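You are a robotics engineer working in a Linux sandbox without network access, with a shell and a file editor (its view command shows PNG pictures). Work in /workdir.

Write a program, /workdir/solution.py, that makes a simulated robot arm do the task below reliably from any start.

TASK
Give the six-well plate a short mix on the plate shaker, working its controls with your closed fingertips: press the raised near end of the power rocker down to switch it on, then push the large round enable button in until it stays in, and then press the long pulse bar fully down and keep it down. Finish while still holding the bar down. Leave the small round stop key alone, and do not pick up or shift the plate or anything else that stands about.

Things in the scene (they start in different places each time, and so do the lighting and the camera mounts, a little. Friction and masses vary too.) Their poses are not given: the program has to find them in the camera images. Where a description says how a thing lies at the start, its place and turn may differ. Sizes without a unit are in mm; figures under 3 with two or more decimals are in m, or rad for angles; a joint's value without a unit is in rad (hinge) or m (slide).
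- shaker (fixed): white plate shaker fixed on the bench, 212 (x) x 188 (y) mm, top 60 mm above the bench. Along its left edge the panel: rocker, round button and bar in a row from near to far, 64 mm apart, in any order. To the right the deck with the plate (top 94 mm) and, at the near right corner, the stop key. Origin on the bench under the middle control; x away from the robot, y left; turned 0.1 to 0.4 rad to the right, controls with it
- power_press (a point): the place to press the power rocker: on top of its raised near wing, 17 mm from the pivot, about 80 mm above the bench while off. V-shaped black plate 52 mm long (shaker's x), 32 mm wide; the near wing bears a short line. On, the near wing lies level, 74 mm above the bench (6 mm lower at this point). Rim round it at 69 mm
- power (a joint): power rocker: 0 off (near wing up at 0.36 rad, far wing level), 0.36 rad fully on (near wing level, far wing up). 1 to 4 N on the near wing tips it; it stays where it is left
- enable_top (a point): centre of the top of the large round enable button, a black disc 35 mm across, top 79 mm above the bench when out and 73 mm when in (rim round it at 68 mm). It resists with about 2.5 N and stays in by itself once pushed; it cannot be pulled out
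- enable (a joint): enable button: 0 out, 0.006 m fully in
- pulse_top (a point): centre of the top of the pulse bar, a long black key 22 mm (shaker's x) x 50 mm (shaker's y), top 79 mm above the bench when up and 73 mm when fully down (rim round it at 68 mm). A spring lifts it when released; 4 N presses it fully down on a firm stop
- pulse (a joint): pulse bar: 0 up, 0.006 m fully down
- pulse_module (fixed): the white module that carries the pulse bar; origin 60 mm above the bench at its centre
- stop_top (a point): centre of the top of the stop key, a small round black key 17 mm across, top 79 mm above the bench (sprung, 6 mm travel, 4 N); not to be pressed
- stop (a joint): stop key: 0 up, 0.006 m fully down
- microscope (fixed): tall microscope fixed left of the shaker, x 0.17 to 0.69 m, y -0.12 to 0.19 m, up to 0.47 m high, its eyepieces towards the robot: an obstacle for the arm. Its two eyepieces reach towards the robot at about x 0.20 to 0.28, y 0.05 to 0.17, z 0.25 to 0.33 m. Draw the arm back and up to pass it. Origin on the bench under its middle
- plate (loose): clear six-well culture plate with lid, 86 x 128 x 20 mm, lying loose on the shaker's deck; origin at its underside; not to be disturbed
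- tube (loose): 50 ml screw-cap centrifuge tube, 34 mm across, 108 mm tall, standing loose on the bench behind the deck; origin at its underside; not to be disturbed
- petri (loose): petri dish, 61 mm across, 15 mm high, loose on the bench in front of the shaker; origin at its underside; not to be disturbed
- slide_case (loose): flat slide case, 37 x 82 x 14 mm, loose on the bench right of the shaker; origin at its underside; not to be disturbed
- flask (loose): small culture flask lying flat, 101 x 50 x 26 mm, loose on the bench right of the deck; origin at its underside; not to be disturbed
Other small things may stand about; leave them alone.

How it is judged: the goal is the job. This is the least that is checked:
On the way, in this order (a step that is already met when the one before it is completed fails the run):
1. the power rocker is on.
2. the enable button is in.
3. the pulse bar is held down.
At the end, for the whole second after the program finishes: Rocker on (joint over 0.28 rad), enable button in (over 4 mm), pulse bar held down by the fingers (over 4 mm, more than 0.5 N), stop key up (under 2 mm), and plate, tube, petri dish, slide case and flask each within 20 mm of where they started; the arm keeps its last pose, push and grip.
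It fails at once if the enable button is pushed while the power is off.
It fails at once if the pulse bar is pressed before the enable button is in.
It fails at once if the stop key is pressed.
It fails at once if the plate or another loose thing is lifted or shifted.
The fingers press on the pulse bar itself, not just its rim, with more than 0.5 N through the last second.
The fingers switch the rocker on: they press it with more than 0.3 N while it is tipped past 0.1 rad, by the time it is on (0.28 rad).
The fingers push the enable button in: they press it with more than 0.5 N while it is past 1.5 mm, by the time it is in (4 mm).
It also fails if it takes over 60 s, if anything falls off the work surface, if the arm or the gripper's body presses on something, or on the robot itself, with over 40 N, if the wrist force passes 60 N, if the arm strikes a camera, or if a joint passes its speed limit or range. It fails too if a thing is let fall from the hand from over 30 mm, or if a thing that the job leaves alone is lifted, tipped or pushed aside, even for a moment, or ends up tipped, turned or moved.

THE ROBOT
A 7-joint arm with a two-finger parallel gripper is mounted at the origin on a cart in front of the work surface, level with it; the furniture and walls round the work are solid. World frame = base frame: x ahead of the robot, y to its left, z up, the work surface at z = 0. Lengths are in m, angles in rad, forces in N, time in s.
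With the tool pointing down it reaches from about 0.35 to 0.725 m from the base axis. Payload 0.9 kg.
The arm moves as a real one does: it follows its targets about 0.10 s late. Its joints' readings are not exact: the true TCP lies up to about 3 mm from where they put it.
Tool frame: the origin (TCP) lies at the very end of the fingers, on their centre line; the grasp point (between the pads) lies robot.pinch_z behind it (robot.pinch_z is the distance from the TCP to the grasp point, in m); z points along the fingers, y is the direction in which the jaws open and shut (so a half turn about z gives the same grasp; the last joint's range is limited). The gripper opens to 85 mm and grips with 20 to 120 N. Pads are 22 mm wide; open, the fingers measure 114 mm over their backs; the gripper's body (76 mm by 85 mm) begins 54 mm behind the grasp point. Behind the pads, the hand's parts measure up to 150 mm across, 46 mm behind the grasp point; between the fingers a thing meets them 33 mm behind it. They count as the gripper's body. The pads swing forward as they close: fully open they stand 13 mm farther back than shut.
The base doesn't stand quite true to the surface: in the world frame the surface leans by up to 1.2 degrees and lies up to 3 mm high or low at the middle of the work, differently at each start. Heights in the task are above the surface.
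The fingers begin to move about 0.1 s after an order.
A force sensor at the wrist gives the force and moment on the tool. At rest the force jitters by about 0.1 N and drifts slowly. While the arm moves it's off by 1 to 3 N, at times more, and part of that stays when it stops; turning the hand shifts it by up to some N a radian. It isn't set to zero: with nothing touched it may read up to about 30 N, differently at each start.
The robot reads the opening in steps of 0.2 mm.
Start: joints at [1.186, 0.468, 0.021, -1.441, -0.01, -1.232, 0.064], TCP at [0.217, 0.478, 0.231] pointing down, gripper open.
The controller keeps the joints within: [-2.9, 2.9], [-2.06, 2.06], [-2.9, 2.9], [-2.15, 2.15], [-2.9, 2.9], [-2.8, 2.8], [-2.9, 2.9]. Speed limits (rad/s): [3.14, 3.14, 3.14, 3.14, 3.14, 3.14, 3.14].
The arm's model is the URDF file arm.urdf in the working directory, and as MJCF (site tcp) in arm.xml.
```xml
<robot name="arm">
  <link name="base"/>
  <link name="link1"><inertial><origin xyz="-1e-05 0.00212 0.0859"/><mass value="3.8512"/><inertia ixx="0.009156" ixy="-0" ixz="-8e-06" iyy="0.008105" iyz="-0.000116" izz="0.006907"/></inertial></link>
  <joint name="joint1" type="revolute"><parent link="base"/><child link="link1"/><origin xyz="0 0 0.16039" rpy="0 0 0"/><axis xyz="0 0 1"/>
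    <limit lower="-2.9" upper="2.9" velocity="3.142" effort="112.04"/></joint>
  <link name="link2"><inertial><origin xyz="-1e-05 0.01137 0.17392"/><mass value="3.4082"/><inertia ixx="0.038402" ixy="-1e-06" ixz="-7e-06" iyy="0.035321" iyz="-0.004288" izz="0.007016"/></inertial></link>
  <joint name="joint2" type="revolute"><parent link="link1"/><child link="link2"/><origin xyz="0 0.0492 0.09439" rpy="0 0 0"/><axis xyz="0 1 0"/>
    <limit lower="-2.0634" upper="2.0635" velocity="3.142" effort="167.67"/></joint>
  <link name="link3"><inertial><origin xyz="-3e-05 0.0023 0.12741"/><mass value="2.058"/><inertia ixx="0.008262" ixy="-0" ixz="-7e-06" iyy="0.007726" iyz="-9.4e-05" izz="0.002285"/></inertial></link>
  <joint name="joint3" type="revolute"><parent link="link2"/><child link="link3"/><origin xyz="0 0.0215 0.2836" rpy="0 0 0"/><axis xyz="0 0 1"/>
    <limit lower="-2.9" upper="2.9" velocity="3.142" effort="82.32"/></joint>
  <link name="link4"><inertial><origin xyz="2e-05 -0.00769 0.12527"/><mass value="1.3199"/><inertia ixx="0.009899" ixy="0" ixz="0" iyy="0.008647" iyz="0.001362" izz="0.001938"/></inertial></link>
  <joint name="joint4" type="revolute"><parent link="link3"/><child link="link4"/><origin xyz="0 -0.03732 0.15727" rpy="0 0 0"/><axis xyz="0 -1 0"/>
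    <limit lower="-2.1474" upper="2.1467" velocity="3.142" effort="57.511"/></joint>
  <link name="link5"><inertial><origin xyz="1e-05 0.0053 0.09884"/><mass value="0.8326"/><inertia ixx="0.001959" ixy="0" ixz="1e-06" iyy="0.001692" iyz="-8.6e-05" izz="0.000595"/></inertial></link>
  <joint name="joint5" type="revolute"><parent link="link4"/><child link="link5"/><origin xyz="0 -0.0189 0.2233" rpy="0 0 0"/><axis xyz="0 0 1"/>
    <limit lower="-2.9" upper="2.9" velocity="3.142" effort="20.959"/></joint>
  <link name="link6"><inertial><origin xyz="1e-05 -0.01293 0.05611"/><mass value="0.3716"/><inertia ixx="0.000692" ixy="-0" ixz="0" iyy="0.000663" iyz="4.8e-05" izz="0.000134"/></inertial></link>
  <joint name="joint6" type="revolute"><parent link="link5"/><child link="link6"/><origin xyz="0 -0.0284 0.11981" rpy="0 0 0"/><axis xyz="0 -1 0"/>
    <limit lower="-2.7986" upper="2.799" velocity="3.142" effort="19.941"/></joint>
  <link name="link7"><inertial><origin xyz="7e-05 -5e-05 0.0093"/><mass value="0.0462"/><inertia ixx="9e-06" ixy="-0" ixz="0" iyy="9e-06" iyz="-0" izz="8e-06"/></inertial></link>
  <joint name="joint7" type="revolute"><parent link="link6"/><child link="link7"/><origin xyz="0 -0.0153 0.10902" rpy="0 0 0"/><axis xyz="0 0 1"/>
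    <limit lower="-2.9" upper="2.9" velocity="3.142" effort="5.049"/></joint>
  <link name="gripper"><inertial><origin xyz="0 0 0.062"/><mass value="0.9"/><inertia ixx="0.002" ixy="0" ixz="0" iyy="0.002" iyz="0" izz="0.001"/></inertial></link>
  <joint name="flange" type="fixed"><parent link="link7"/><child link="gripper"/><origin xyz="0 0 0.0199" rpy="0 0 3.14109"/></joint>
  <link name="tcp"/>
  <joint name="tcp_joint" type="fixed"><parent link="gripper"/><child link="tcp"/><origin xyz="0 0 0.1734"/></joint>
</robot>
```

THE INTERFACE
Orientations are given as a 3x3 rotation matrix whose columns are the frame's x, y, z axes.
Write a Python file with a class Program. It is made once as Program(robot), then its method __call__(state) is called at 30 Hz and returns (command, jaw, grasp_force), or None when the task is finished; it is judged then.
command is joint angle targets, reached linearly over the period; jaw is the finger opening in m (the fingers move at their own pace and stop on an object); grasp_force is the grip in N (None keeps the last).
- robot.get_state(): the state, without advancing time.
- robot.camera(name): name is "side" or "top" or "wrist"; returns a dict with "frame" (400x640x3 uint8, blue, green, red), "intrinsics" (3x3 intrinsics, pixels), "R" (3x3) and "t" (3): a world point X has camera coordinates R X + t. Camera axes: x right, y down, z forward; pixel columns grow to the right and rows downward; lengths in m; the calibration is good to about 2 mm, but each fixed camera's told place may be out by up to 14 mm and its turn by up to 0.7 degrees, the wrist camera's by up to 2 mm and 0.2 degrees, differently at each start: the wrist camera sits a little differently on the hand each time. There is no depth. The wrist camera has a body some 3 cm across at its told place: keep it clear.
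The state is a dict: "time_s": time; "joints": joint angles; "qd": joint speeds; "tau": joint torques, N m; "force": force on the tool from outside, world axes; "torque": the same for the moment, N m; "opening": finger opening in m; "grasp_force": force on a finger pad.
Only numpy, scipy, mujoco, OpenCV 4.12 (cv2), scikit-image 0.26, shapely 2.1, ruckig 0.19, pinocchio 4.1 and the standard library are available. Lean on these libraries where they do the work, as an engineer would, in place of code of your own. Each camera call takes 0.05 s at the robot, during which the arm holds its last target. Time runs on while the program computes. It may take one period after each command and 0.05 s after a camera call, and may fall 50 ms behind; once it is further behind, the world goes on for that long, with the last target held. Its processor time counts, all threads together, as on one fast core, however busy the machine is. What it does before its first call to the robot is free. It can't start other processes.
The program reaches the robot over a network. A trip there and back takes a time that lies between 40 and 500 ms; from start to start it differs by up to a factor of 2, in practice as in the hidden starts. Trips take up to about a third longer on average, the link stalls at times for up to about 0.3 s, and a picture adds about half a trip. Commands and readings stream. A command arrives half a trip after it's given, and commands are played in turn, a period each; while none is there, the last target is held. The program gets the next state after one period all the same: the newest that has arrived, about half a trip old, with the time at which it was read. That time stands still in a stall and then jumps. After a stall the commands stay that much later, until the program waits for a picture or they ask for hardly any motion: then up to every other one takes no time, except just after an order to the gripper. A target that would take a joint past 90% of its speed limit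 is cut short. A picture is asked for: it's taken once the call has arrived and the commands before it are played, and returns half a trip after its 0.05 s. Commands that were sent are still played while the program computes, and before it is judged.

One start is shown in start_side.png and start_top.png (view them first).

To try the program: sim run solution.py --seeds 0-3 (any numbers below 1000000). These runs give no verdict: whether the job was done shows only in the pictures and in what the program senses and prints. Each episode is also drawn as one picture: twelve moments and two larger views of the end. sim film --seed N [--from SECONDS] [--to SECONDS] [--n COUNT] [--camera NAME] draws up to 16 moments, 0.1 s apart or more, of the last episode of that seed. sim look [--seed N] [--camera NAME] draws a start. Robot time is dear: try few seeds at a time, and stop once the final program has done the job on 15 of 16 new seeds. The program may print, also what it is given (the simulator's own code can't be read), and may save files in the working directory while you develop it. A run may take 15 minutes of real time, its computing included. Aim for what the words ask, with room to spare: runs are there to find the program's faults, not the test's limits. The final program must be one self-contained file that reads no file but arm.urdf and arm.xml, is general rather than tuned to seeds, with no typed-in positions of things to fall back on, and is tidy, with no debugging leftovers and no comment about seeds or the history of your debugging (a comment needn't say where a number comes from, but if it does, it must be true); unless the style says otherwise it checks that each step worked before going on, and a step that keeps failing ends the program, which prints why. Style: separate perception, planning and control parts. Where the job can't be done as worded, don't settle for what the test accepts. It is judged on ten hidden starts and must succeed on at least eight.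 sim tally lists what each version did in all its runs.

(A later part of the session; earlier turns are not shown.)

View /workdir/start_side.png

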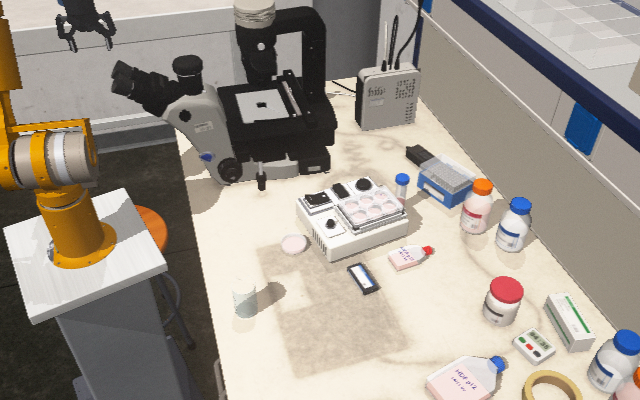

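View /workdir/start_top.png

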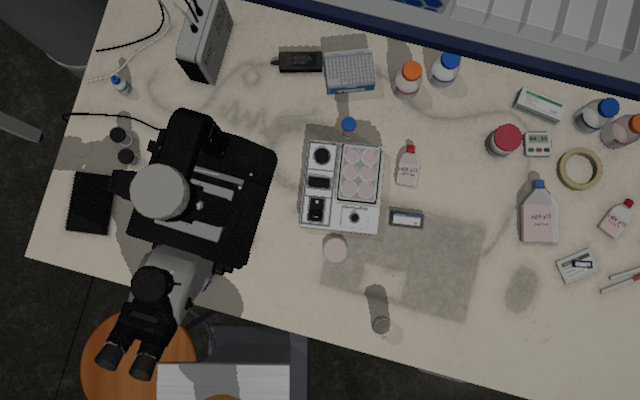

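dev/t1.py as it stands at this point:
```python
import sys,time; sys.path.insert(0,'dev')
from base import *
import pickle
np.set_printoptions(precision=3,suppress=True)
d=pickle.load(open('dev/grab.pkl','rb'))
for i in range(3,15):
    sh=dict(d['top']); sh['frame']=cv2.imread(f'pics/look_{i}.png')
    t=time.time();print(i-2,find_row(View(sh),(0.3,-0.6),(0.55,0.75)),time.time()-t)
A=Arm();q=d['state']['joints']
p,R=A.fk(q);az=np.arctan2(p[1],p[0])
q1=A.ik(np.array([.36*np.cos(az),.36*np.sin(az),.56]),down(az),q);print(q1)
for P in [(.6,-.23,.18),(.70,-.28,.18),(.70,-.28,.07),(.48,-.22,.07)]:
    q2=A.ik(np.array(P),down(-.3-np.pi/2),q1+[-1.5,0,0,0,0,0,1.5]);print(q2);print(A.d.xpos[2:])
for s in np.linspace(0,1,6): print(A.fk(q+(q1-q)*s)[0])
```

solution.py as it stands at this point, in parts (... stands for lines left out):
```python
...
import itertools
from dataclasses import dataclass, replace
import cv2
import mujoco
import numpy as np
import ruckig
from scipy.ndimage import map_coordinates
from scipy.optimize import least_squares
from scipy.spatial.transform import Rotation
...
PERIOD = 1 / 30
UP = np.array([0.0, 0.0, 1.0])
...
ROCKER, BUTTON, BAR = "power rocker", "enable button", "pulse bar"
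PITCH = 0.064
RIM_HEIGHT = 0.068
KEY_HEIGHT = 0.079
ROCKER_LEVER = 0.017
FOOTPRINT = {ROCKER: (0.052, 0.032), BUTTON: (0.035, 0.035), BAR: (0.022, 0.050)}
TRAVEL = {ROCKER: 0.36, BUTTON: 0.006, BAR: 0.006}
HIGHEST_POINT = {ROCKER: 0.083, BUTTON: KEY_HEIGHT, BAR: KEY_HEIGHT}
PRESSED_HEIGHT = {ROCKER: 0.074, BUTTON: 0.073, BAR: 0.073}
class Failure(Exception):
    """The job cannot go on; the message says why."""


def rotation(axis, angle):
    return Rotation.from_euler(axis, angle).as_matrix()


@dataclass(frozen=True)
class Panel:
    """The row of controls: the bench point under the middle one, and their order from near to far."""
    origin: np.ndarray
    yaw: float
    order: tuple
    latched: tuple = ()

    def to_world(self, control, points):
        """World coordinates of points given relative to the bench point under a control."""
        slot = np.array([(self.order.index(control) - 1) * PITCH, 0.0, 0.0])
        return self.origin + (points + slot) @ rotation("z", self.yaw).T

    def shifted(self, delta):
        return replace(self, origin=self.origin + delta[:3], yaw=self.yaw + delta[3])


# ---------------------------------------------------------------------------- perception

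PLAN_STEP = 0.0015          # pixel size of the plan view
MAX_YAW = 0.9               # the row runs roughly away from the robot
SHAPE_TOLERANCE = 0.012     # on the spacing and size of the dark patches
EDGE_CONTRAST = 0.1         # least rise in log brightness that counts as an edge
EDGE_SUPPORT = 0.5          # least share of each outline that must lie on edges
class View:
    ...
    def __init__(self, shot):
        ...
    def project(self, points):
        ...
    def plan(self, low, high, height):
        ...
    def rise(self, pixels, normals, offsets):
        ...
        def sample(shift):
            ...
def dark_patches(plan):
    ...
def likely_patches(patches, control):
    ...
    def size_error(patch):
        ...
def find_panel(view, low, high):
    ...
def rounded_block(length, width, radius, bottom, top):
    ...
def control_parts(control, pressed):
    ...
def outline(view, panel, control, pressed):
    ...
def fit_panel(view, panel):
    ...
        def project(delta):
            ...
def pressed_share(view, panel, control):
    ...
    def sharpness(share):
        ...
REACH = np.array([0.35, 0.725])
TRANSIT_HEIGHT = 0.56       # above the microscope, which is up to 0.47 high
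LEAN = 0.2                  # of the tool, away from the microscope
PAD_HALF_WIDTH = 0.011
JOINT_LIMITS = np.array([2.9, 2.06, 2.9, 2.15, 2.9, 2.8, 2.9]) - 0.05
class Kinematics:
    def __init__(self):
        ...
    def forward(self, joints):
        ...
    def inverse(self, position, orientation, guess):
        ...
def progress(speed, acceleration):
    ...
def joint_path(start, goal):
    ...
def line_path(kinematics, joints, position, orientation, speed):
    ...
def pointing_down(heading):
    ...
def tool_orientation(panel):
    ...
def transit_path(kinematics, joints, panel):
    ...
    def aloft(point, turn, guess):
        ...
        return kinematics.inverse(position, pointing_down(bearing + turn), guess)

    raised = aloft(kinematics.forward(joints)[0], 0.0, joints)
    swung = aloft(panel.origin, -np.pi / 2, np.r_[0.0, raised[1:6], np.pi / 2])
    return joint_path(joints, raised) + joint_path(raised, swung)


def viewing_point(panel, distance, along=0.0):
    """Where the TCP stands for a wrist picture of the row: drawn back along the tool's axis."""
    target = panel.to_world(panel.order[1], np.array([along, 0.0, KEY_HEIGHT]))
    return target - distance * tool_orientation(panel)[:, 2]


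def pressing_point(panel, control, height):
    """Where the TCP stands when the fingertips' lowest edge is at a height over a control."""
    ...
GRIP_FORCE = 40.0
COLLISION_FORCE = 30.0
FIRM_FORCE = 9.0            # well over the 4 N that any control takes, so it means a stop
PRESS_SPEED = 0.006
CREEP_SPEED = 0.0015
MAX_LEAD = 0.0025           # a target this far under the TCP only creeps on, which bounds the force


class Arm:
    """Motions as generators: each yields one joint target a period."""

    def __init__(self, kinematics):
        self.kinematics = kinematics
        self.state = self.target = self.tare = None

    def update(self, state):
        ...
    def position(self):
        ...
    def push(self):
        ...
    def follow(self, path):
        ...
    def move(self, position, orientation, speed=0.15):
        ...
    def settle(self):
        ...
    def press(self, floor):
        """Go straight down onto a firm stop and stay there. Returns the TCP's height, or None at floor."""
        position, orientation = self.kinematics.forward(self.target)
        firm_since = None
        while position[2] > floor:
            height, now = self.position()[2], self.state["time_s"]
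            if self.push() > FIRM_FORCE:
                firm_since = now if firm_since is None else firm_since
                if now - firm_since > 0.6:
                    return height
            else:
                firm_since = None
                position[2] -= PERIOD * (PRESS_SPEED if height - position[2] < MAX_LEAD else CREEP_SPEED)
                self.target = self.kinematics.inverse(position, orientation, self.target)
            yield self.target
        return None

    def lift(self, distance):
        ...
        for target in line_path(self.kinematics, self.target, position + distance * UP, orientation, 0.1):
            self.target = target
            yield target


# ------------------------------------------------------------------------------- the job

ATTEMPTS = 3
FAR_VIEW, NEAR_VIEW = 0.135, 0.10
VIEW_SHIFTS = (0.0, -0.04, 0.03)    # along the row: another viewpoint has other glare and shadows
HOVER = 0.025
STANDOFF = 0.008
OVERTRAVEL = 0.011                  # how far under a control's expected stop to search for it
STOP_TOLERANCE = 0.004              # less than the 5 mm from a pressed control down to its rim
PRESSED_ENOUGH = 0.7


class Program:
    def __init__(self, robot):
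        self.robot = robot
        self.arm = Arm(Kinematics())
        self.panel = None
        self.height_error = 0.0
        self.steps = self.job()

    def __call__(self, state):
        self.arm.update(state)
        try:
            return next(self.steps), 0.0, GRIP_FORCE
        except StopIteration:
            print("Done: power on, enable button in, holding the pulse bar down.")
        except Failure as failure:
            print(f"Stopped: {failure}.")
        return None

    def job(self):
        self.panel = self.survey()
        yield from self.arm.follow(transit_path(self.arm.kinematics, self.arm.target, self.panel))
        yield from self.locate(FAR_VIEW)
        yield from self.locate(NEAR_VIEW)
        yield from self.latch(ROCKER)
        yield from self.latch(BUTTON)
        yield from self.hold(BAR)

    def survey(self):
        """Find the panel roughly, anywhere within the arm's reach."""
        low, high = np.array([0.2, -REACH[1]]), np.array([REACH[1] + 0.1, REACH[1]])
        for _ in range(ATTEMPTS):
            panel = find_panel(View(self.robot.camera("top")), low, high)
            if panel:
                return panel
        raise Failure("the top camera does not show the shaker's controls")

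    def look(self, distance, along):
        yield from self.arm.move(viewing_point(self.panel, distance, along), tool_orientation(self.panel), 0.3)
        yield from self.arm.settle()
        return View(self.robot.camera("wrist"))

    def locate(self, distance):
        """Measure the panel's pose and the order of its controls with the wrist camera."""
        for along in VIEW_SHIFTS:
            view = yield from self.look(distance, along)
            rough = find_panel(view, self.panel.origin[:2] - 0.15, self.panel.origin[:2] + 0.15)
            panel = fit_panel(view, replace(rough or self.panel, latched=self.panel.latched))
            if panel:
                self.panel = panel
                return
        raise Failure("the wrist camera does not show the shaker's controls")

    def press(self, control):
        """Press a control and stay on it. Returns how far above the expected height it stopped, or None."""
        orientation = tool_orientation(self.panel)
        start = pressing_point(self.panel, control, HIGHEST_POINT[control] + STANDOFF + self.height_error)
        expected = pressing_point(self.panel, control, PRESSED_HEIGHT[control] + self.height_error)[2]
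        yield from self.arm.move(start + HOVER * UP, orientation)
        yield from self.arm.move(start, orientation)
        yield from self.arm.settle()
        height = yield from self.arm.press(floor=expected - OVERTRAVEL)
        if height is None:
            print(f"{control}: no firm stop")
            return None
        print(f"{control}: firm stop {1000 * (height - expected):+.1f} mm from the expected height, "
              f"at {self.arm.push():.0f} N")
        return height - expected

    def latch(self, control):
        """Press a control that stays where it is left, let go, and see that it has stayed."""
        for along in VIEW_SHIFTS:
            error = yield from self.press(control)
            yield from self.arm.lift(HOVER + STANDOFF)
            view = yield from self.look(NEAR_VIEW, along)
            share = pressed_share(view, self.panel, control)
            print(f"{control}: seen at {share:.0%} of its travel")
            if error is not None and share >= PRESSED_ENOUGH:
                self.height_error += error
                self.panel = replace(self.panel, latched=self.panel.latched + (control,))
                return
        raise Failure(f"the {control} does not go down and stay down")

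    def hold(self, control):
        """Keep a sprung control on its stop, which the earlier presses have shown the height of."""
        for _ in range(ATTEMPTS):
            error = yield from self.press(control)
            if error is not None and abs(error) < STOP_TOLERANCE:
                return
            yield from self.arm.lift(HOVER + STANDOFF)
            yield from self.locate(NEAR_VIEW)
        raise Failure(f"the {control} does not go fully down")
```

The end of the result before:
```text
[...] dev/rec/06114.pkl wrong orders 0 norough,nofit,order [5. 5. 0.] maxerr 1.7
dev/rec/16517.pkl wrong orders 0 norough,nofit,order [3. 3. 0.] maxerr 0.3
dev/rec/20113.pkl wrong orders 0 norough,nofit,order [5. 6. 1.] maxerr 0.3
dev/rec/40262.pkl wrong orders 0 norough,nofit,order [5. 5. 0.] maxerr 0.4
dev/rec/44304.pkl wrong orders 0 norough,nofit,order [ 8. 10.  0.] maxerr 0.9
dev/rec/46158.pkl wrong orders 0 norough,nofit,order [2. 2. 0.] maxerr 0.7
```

```bash
cd /workdir; python - <<'E'
s=open('solution.py').read()
def rep(a,b):
    global s
    assert a in s,a
    s=s.replace(a,b)
rep('''def viewing_point(panel, distance, along=0.0):
    """Where the TCP stands for a wrist picture of the row: drawn back along the tool's axis."""
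    target = panel.to_world(panel.order[1], np.array([along, 0.0, KEY_HEIGHT]))''','''def viewing_point(panel, distance, along, across):
    """Where the TCP stands for a wrist picture: drawn back along the tool's axis from a point by the row."""
    target = panel.to_world(panel.order[1], np.array([along, across, KEY_HEIGHT]))''')
rep('''class Arm:
''','''@dataclass(frozen=True)
class Stop:
    """A firm stop: the TCP's height on it, and the force met on the last millimetres before it."""
    height: float
    resistance: float

    @classmethod
    def from_trace(cls, trace):
        heights, forces = np.array(trace).T
        before = np.argsort(np.abs(heights - heights[-1] - 0.003))[:9]
        return cls(heights[-1], np.median(forces[before]))


class Arm:
''')
rep('''Returns the TCP's height, or None at floor."""''','''Returns the Stop, or None at floor."""''')
rep('''        firm_since = None
        while position[2] > floor:
            height, now = self.position()[2], self.state["time_s"]
''','''        firm_since, trace = None, []
        while position[2] > floor:
            height, now = self.position()[2], self.state["time_s"]
            trace.append((height, self.push()))
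''')
rep('''                    return height
''','''                    return Stop.from_trace(trace)
''')
a=s.index('ATTEMPTS = 3')
s=s[:a]+'''ATTEMPTS = 3
# Viewpoints as (distance, along, across). Each puts the row in another part of the picture, past any glare.
SEARCH_VIEWS = ((0.135, 0.0, 0.0), (0.135, -0.07, 0.0), (0.17, -0.03, 0.045), (0.10, 0.03, 0.0))
CHECK_VIEWS = ((0.10, 0.0, 0.0), (0.10, -0.06, 0.0), (0.10, 0.03, 0.0))
HOVER = 0.025
STANDOFF = 0.008
OVERTRAVEL = 0.011          # how far under a control's expected stop to search for it
STOP_TOLERANCE = 0.004      # less than the 5 mm from a pressed control down to its rim
PRESSED_ENOUGH = 0.7        # share of the travel
FELT_FORCE = 0.8            # least change in resistance that stands out from the sensor's noise


class Program:
    def __init__(self, robot):
        self.robot = robot
        self.arm = Arm(Kinematics())
        self.panel = None
        self.height_error = 0.0
        self.steps = self.job()

    def __call__(self, state):
        self.arm.update(state)
        try:
            return next(self.steps), 0.0, GRIP_FORCE
        except StopIteration:
            print("Done: power on, enable button in, holding the pulse bar down.")
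        except Failure as failure:
            print(f"Stopped: {failure}.")
        return None

    def job(self):
        self.panel = self.survey()
        yield from self.arm.follow(transit_path(self.arm.kinematics, self.arm.target, self.panel))
        yield from self.locate()
        yield from self.latch(ROCKER)
        yield from self.latch(BUTTON)
        yield from self.hold(BAR)

    def survey(self):
        """Find the panel roughly, anywhere within the arm's reach."""
        low, high = np.array([0.2, -REACH[1]]), np.array([REACH[1] + 0.1, REACH[1]])
        for camera in ("top", "side") * 2:
            panel = find_panel(View(self.robot.camera(camera)), low, high)
            if panel:
                return panel
        raise Failure("the fixed cameras do not show the shaker's controls")

    def look(self, viewpoint):
        yield from self.arm.move(viewing_point(self.panel, *viewpoint), tool_orientation(self.panel), 0.3)
        yield from self.arm.settle()
        return View(self.robot.camera("wrist"))

    def locate(self):
        """Measure the panel's pose and the order of its controls with the wrist camera."""
        for viewpoint in SEARCH_VIEWS:
            view = yield from self.look(viewpoint)
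            rough = find_panel(view, self.panel.origin[:2] - 0.15, self.panel.origin[:2] + 0.15)
            panel = rough and fit_panel(view, replace(rough, latched=self.panel.latched))
            if panel:
                self.panel = panel
                return
            print("panel: no clear view from here")
        raise Failure("the wrist camera does not show the shaker's controls")

    def point(self, control, height):
        """The pressing point, corrected by what the fingers have felt of the panel's height."""
        return pressing_point(self.panel, control, height + self.height_error)

    def excess_height(self, control, stop):
        return stop.height - self.point(control, PRESSED_HEIGHT[control])[2]

    def press(self, control):
        """Press a control and stay on it. Returns the Stop, or None if there is none."""
        orientation = tool_orientation(self.panel)
        start = self.point(control, HIGHEST_POINT[control] + STANDOFF)
        yield from self.arm.move(start + HOVER * UP, orientation)
        yield from self.arm.move(start, orientation)
        yield from self.arm.settle()
        stop = yield from self.arm.press(floor=self.point(control, PRESSED_HEIGHT[control] - OVERTRAVEL)[2])
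        if stop:
            print(f"{control}: resists with {stop.resistance:.1f} N, then stops "
                  f"{1000 * self.excess_height(control, stop):+.1f} mm from the expected height "
                  f"at {self.arm.push():.0f} N")
        else:
            print(f"{control}: no firm stop")
        return stop

    def latch(self, control):
        """Press a control and make sure that it stays: it looks pressed, or no longer resists a second press."""
        earlier = None
        for viewpoint in CHECK_VIEWS:
            stop = yield from self.press(control)
            yield from self.arm.lift(HOVER + STANDOFF)
            if not stop:
                continue
            stayed = earlier is not None and stop.resistance < min(FELT_FORCE, earlier.resistance - FELT_FORCE)
            if not stayed:
                view = yield from self.look(viewpoint)
                share = pressed_share(view, self.panel, control)
                print(f"{control}: seen at {share:.0%} of its travel")
                stayed = share >= PRESSED_ENOUGH
            if stayed:
                self.height_error += self.excess_height(control, stop)
                self.panel = replace(self.panel, latched=self.panel.latched + (control,))
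                return
            earlier = earlier or stop
        raise Failure(f"the {control} does not go down and stay down")

    def hold(self, control):
        """Keep a sprung control on its stop, whose height the earlier presses have shown."""
        for _ in range(ATTEMPTS):
            stop = yield from self.press(control)
            if stop and abs(self.excess_height(control, stop)) < STOP_TOLERANCE:
                return
            yield from self.arm.lift(HOVER + STANDOFF)
            yield from self.locate()
        raise Failure(f"the {control} does not go fully down")
'''
open('solution.py','w').write(s)
E
python - <<'E'
import sys,pickle; sys.path.insert(0,'.')
from solution import *
K=Kinematics(); q0=pickle.load(open('dev/grab.pkl','rb'))['state']['joints']; bad=0; worst=0
for x,y,yaw in [(.63,-.2,-.1),(.625,-.215,-.45),(.6,-.275,-.47),(.585,-.3,-.15),(.51,-.17,-.2),(.52,-.3,-.55),(.64,-.22,-.3)]:
    P=Panel(np.array([x,y,.005]),yaw,(BUTTON,BAR,ROCKER)); R=tool_orientation(P); pa=transit_path(K,q0,P)
    for pt in [viewing_point(P,*v) for v in SEARCH_VIEWS+CHECK_VIEWS]+[pressing_point(P,BUTTON,.116),pressing_point(replace(P,order=(ROCKER,BAR,BUTTON)),BUTTON,.116)]:
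        try: pa+=line_path(K,pa[-1],pt,R,.3)
        except Failure as e: print(x,y,yaw,e)
    print(np.abs(np.diff(pa,axis=0)).max()*30, np.array(pa)[:,3].max())
E
sed -e 's/^SEARCH_VIEWS = .*/SEARCH_VIEWS = ((0.135, 0.0, 0.0), (0.135, -0.07, 0.0), (0.17, -0.03, 0.045), (0.10, 0.03, 0.0))/' solution.py > dev/forced.py
cat >> dev/forced.py <<'E'
_fit=fit_panel; _n=[0]
def fit_panel(v,p):
    r=_fit(v,p); _n[0]+=1; print('fit',r and r.origin.round(4)); return r if _n[0]>3 else None
_ps=pressed_share
def pressed_share(v,p,c): print('real share',_ps(v,p,c)); return 0.0
E
sim run solution.py --seeds 106; sim run dev/forced.py --seeds 34
```

```text
1.165942288326035 -0.531438848019429
1.0892719654305227 -0.6704077872406943
1.1104771935602542 -0.6419715392832575
1.1392651749075666 -0.5252036393252612
1.0000000000000098 -0.9427103375127661
1.0000000000000098 -0.9427099219780558
1.2569608986509728 -0.4564142023166266
seed 106: ran (35.63 s)
  peaks (forces smoothed over 0.04 s; joint_speed as a share of its limit): {'wrist_N': 16.77, 'joint_speed': 0.32}
  printed:
    power rocker: resists with 1.7 N, then stops -1.0 mm from the expected height at 13 N
    power rocker: seen at 90% of its travel
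    enable button: resists with 2.9 N, then stops +0.6 mm from the expected height at 14 N
    enable button: seen at 30% of its travel
    enable button: resists with 0.1 N, then stops +0.7 mm from the expected height at 11 N
    pulse bar: resists with 2.4 N, then stops -1.1 mm from the expected height at 16 N
    Done: power on, enable button in, holding the pulse bar down.
seed 106 drawn, picture: /workdir/pics/film_17_106.png
1 run
seed 34: ran (45.07 s)
  peaks (forces smoothed over 0.04 s; joint_speed as a share of its limit): {'wrist_N': 18.51, 'joint_speed': 0.32}
  printed:
    fit [ 0.5589 -0.1663 -0.0048]
    panel: no clear view from here
    fit [ 0.5588 -0.1664 -0.0045]
    panel: no clear view from here
    fit [ 0.5591 -0.1659 -0.005 ]
    panel: no clear view from here
    fit [ 0.5587 -0.1665 -0.0047]
    power rocker: resists with 1.6 N, then stops +0.2 mm from the expected height at 17 N
    real share 0.9
    power rocker: seen at 0% of its travel
    power rocker: resists with 0.2 N, then stops +0.3 mm from the expected height at 14 N
    enable button: resists with 2.5 N, then stops +0.4 mm from the expected height at 15 N
    real share 1.0
    enable button: seen at 0% of its travel
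    enable button: resists with 0.1 N, then stops +0.4 mm from the expected height at 14 N
    pulse bar: resists with 3.3 N, then stops -0.9 mm from the expected height at 13 N
    Done: power on, enable button in, holding the pulse bar down.
seed 34 drawn, picture: /workdir/pics/film_18_34.png
1 run
```

```bash
cd /workdir; sim run solution.py --seeds 200-207
```

```text
seed 200: ran (28.42 s)
  peaks (forces smoothed over 0.04 s; joint_speed as a share of its limit): {'wrist_N': 21.39, 'joint_speed': 0.32}
  printed:
    power rocker: resists with 1.7 N, then stops +0.8 mm from the expected height at 14 N
    power rocker: seen at 100% of its travel
    enable button: resists with 2.0 N, then stops -0.8 mm from the expected height at 20 N
    enable button: seen at 100% of its travel
    pulse bar: resists with 2.9 N, then stops +2.0 mm from the expected height at 15 N
    Done: power on, enable button in, holding the pulse bar down.
seed 201: ran (28.98 s)
  peaks (forces smoothed over 0.04 s; joint_speed as a share of its limit): {'wrist_N': 15.28, 'joint_speed': 0.32}
  printed:
    power rocker: resists with 1.5 N, then stops +0.9 mm from the expected height at 14 N
    power rocker: seen at 100% of its travel
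    enable button: resists with 2.5 N, then stops +0.5 mm from the expected height at 13 N
    enable button: seen at 90% of its travel
    pulse bar: resists with 3.1 N, then stops -0.3 mm from the expected height at 13 N
    Done: power on, enable button in, holding the pulse bar down.
seed 202: ran (29.14 s)
  peaks (forces smoothed over 0.04 s; joint_speed as a share of its limit): {'wrist_N': 16.94, 'joint_speed': 0.32}
  printed:
    power rocker: resists with 1.7 N, then stops +1.1 mm from the expected height at 16 N
    power rocker: seen at 100% of its travel
    enable button: resists with 2.0 N, then stops +0.4 mm from the expected height at 15 N
    enable button: seen at 100% of its travel
    pulse bar: resists with 2.8 N, then stops -1.0 mm from the expected height at 13 N
    Done: power on, enable button in, holding the pulse bar down.
seed 203: ran (28.32 s)
  peaks (forces smoothed over 0.04 s; joint_speed as a share of its limit): {'wrist_N': 21.49, 'joint_speed': 0.32}
  printed:
    power rocker: resists with 0.8 N, then stops +3.3 mm from the expected height at 15 N
    power rocker: seen at 90% of its travel
    enable button: resists with 2.2 N, then stops -0.8 mm from the expected height at 21 N
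    enable button: seen at 100% of its travel
    pulse bar: resists with 2.6 N, then stops +0.4 mm from the expected height at 18 N
    Done: power on, enable button in, holding the pulse bar down.
seed 204: ran (29.32 s)
  peaks (forces smoothed over 0.04 s; joint_speed as a share of its limit): {'wrist_N': 20.17, 'joint_speed': 0.32}
  printed:
    power rocker: resists with 1.2 N, then stops +1.6 mm from the expected height at 19 N
    power rocker: seen at 100% of its travel
    enable button: resists with 2.3 N, then stops -0.2 mm from the expected height at 14 N
    enable button: seen at 100% of its travel
    pulse bar: resists with 2.5 N, then stops +0.1 mm from the expected height at 13 N
    Done: power on, enable button in, holding the pulse bar down.
seed 205: ran (29.3 s)
  peaks (forces smoothed over 0.04 s; joint_speed as a share of its limit): {'wrist_N': 15.68, 'joint_speed': 0.32}
  printed:
    power rocker: resists with 1.1 N, then stops +0.3 mm from the expected height at 14 N
    power rocker: seen at 100% of its travel
    enable button: resists with 2.9 N, then stops +0.6 mm from the expected height at 13 N
    enable button: seen at 100% of its travel
    pulse bar: resists with 3.2 N, then stops -0.3 mm from the expected height at 13 N
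    Done: power on, enable button in, holding the pulse bar down.
seed 206: ran (29.06 s)
  peaks (forces smoothed over 0.04 s; joint_speed as a share of its limit): {'wrist_N': 18.11, 'joint_speed': 0.32}
  printed:
    power rocker: resists with 1.8 N, then stops -0.8 mm from the expected height at 17 N
    power rocker: seen at 100% of its travel
    enable button: resists with 2.0 N, then stops +1.2 mm from the expected height at 12 N
    enable button: seen at 90% of its travel
    pulse bar: resists with 2.7 N, then stops +0.7 mm from the expected height at 13 N
    Done: power on, enable button in, holding the pulse bar down.
seed 207: ran (28.31 s)
  peaks (forces smoothed over 0.04 s; joint_speed as a share of its limit): {'wrist_N': 16.32, 'joint_speed': 0.32}
  printed:
    power rocker: resists with 1.8 N, then stops +2.3 mm from the expected height at 16 N
    power rocker: seen at 100% of its travel
    enable button: resists with 2.6 N, then stops -2.3 mm from the expected height at 13 N
    enable button: seen at 100% of its travel
    pulse bar: resists with 2.7 N, then stops +0.9 mm from the expected height at 14 N
    Done: power on, enable button in, holding the pulse bar down.
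seed 200 drawn, picture: /workdir/pics/film_26_200.png
seed 201 drawn, picture: /workdir/pics/film_26_201.png
seed 202 drawn, picture: /workdir/pics/film_26_202.png
seed 203 drawn, picture: /workdir/pics/film_26_203.png
seed 204 drawn, picture: /workdir/pics/film_26_204.png
seed 205 drawn, picture: /workdir/pics/film_26_205.png
seed 206 drawn, picture: /workdir/pics/film_26_206.png
seed 207 drawn, picture: /workdir/pics/film_26_207.png
8 run
```

```bash
cd /workdir; sim run solution.py --seeds 208-215; python - <<'E'
import glob,cv2,numpy as np
for name,rg in (('a',range(200,208)),('b',range(208,216))):
    ims=[]
    for s in rg:
        im=cv2.imread(glob.glob(f'pics/film_*_{s}.png')[0])
        ims.append(np.hstack([im[850:1125,100:600],cv2.resize(im[40:190,60:260],(367,275)),cv2.resize(im[490:640,960:1160],(367,275))]))
    cv2.imwrite(f'dev/{name}.png',cv2.resize(np.vstack([np.hstack(ims[i:i+2]) for i in range(0,8,2)]),None,fx=.8,fy=.8,interpolation=cv2.INTER_AREA))
E
```

View /workdir/dev/a.png

View /workdir/dev/b.png

```text
seed 208: ran (28.17 s)
  peaks (forces smoothed over 0.04 s; joint_speed as a share of its limit): {'wrist_N': 15.43, 'joint_speed': 0.32}
  printed:
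    power rocker: resists with 1.8 N, then stops +0.6 mm from the expected height at 14 N
    power rocker: seen at 90% of its travel
    enable button: resists with 2.1 N, then stops +0.5 mm from the expected height at 14 N
    enable button: seen at 90% of its travel
    pulse bar: resists with 2.4 N, then stops +0.5 mm from the expected height at 13 N
    Done: power on, enable button in, holding the pulse bar down.
seed 209: ran (29.44 s)
  peaks (forces smoothed over 0.04 s; joint_speed as a share of its limit): {'wrist_N': 16.28, 'joint_speed': 0.32}
  printed:
    power rocker: resists with 2.2 N, then stops +0.9 mm from the expected height at 16 N
    power rocker: seen at 100% of its travel
    enable button: resists with 2.4 N, then stops -1.0 mm from the expected height at 16 N
    enable button: seen at 100% of its travel
    pulse bar: resists with 2.9 N, then stops -0.9 mm from the expected height at 14 N
    Done: power on, enable button in, holding the pulse bar down.
seed 210: ran (28.14 s)
  peaks (forces smoothed over 0.04 s; joint_speed as a share of its limit): {'wrist_N': 15.22, 'joint_speed': 0.32}
  printed:
    power rocker: resists with 1.2 N, then stops +2.0 mm from the expected height at 13 N
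    power rocker: seen at 90% of its travel
    enable button: resists with 2.4 N, then stops +0.2 mm from the expected height at 14 N
    enable button: seen at 100% of its travel
    pulse bar: resists with 2.4 N, then stops +0.0 mm from the expected height at 15 N
    Done: power on, enable button in, holding the pulse bar down.
seed 211: ran (29.32 s)
  peaks (forces smoothed over 0.04 s; joint_speed as a share of its limit): {'wrist_N': 21.58, 'joint_speed': 0.32}
  printed:
    power rocker: resists with 1.5 N, then stops +0.9 mm from the expected height at 20 N
    power rocker: seen at 100% of its travel
    enable button: resists with 2.6 N, then stops -0.7 mm from the expected height at 14 N
    enable button: seen at 90% of its travel
    pulse bar: resists with 2.2 N, then stops +0.4 mm from the expected height at 14 N
    Done: power on, enable button in, holding the pulse bar down.
seed 212: ran (29.46 s)
  peaks (forces smoothed over 0.04 s; joint_speed as a share of its limit): {'wrist_N': 15.57, 'joint_speed': 0.32}
  printed:
    power rocker: resists with 1.6 N, then stops -0.4 mm from the expected height at 14 N
    power rocker: seen at 100% of its travel
    enable button: resists with 2.5 N, then stops +1.3 mm from the expected height at 14 N
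    enable button: seen at 90% of its travel
    pulse bar: resists with 2.9 N, then stops -2.0 mm from the expected height at 15 N
    Done: power on, enable button in, holding the pulse bar down.
seed 213: ran (28.71 s)
  peaks (forces smoothed over 0.04 s; joint_speed as a share of its limit): {'wrist_N': 15.8, 'joint_speed': 0.32}
  printed:
    power rocker: resists with 1.9 N, then stops +1.3 mm from the expected height at 13 N
    power rocker: seen at 100% of its travel
    enable button: resists with 2.3 N, then stops -0.8 mm from the expected height at 15 N
    enable button: seen at 90% of its travel
    pulse bar: resists with 2.6 N, then stops +0.4 mm from the expected height at 14 N
    Done: power on, enable button in, holding the pulse bar down.
seed 214: ran (29.15 s)
  peaks (forces smoothed over 0.04 s; joint_speed as a share of its limit): {'wrist_N': 15.73, 'joint_speed': 0.32}
  printed:
    power rocker: resists with 1.4 N, then stops +0.4 mm from the expected height at 14 N
    power rocker: seen at 100% of its travel
    enable button: resists with 2.2 N, then stops +1.1 mm from the expected height at 15 N
    enable button: seen at 90% of its travel
    pulse bar: resists with 2.5 N, then stops -0.6 mm from the expected height at 15 N
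    Done: power on, enable button in, holding the pulse bar down.
seed 215: ran (27.85 s)
  peaks (forces smoothed over 0.04 s; joint_speed as a share of its limit): {'wrist_N': 15.03, 'joint_speed': 0.32}
  printed:
    power rocker: resists with 1.6 N, then stops +2.3 mm from the expected height at 12 N
    power rocker: seen at 100% of its travel
    enable button: resists with 2.6 N, then stops +0.8 mm from the expected height at 14 N
    enable button: seen at 100% of its travel
    pulse bar: resists with 2.6 N, then stops +1.1 mm from the expected height at 14 N
    Done: power on, enable button in, holding the pulse bar down.
seed 208 drawn, picture: /workdir/pics/film_34_208.png
seed 209 drawn, picture: /workdir/pics/film_34_209.png
seed 210 drawn, picture: /workdir/pics/film_34_210.png
seed 211 drawn, picture: /workdir/pics/film_34_211.png
seed 212 drawn, picture: /workdir/pics/film_34_212.png
seed 213 drawn, picture: /workdir/pics/film_34_213.png
seed 214 drawn, picture: /workdir/pics/film_34_214.png
seed 215 drawn, picture: /workdir/pics/film_34_215.png
8 run
```

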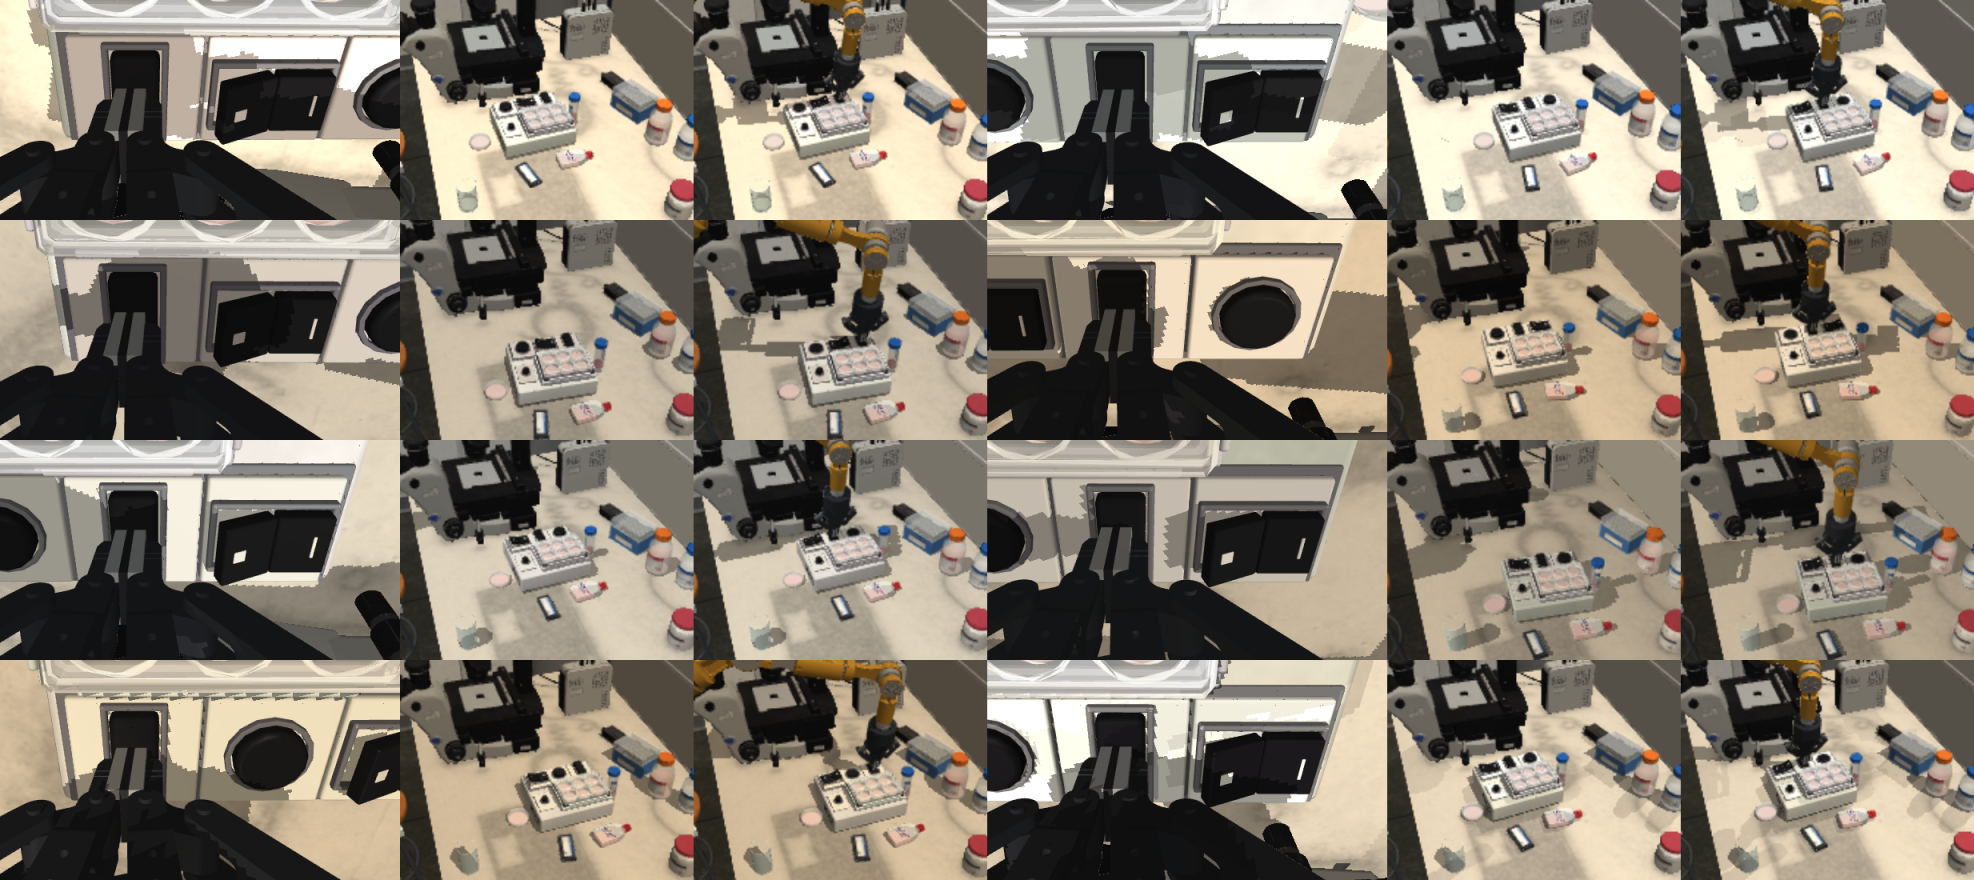

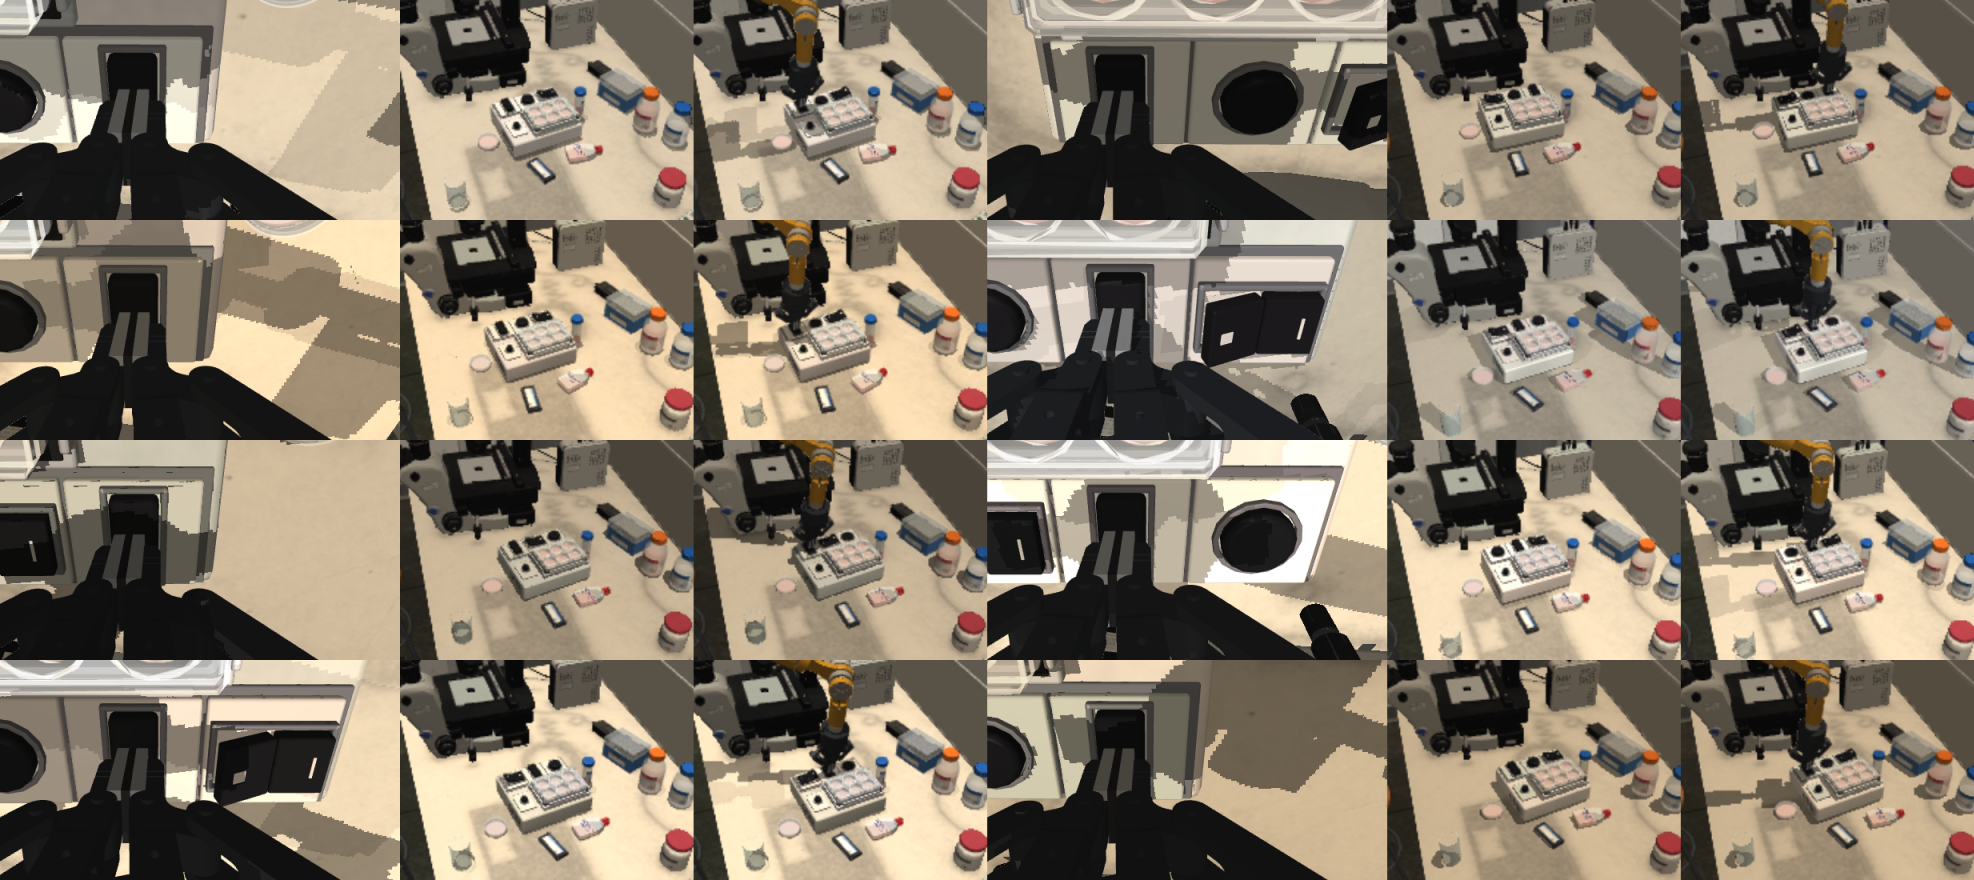

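```bash
cd /workdir; sim tally; sed -n 1,75p solution.py; grep -niE "seed|debug|pickle|open\(|dev/" solution.py; wc -l solution.py
```

```text
version 1, dev/grab.py: 1 runs, on seeds 0; peak wrist force 0 N, highest fall 0 mm, largest shift of a thing to be left alone 0 mm
version 2, dev/probe.py: 1 runs, on seeds 0; peak wrist force 25 N, highest fall 0 mm, largest shift of a thing to be left alone 0 mm
version 3, dev/recd.py: 4 runs, on seeds 28,34,41,47; peak wrist force 17 N, highest fall 0 mm, largest shift of a thing to be left alone 0 mm
version 4, solution.py: 8 runs, on seeds 100-107; peak wrist force 19 N, highest fall 0 mm, largest shift of a thing to be left alone 0 mm
version 5, dev/recd.py: 2 runs, on seeds 100,106; peak wrist force 16 N, highest fall 0 mm, largest shift of a thing to be left alone 0 mm
version 6, solution.py as it stands: 17 runs, on seeds 106,200-215; peak wrist force 22 N, highest fall 0 mm, largest shift of a thing to be left alone 0 mm
version 7, dev/forced.py: 1 runs, on seeds 34; peak wrist force 18 N, highest fall 0 mm, largest shift of a thing to be left alone 0 mm
"""Switch the plate shaker on, push its enable button in and hold its pulse bar down.

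Perception finds the row of controls, roughly from above and then closely with the wrist
camera, and reads how far each control is pressed. Planning turns that into tool poses
and joint paths. Control plays the paths and presses by force. Units: m, rad, N, s.
"""
import itertools
from dataclasses import dataclass, replace

import cv2
import mujoco
import numpy as np
import ruckig
from scipy.ndimage import map_coordinates
from scipy.optimize import least_squares
from scipy.spatial.transform import Rotation

cv2.setNumThreads(1)

PERIOD = 1 / 30
UP = np.array([0.0, 0.0, 1.0])

# The panel, in the shaker's frame; heights are above the bench.
ROCKER, BUTTON, BAR = "power rocker", "enable button", "pulse bar"
PITCH = 0.064
RIM_HEIGHT = 0.068
KEY_HEIGHT = 0.079
ROCKER_LEVER = 0.017
FOOTPRINT = {ROCKER: (0.052, 0.032), BUTTON: (0.035, 0.035), BAR: (0.022, 0.050)}
TRAVEL = {ROCKER: 0.36, BUTTON: 0.006, BAR: 0.006}
HIGHEST_POINT = {ROCKER: 0.083, BUTTON: KEY_HEIGHT, BAR: KEY_HEIGHT}
PRESSED_HEIGHT = {ROCKER: 0.074, BUTTON: 0.073, BAR: 0.073}


class Failure(Exception):
    """The job cannot go on; the message says why."""


def rotation(axis, angle):
    return Rotation.from_euler(axis, angle).as_matrix()


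@dataclass(frozen=True)
class Panel:
    """The row of controls: the bench point under the middle one, and their order from near to far."""
    origin: np.ndarray
    yaw: float
    order: tuple
    latched: tuple = ()

    def to_world(self, control, points):
        """World coordinates of points given relative to the bench point under a control."""
        slot = np.array([(self.order.index(control) - 1) * PITCH, 0.0, 0.0])
        return self.origin + (points + slot) @ rotation("z", self.yaw).T

    def shifted(self, delta):
        return replace(self, origin=self.origin + delta[:3], yaw=self.yaw + delta[3])


# ---------------------------------------------------------------------------- perception

PLAN_STEP = 0.0015          # pixel size of the plan view
MAX_YAW = 0.9               # the row runs roughly away from the robot
SHAPE_TOLERANCE = 0.012     # on the spacing and size of the dark patches
EDGE_CONTRAST = 0.1         # least rise in log brightness that counts as an edge
EDGE_SUPPORT = 0.5          # least share of each outline that must lie on edges


class View:
    """A calibrated picture."""

    def __init__(self, shot):
        self.K, self.R, self.t = (np.asarray(shot[key], float) for key in ("intrinsics", "R", "t"))
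        self.grey = cv2.cvtColor(shot["frame"], cv2.COLOR_BGR2GRAY)
        self.log = np.log(cv2.GaussianBlur(self.grey.astype(np.float32), (0, 0), 0.6) + 15)
543 solution.py
```

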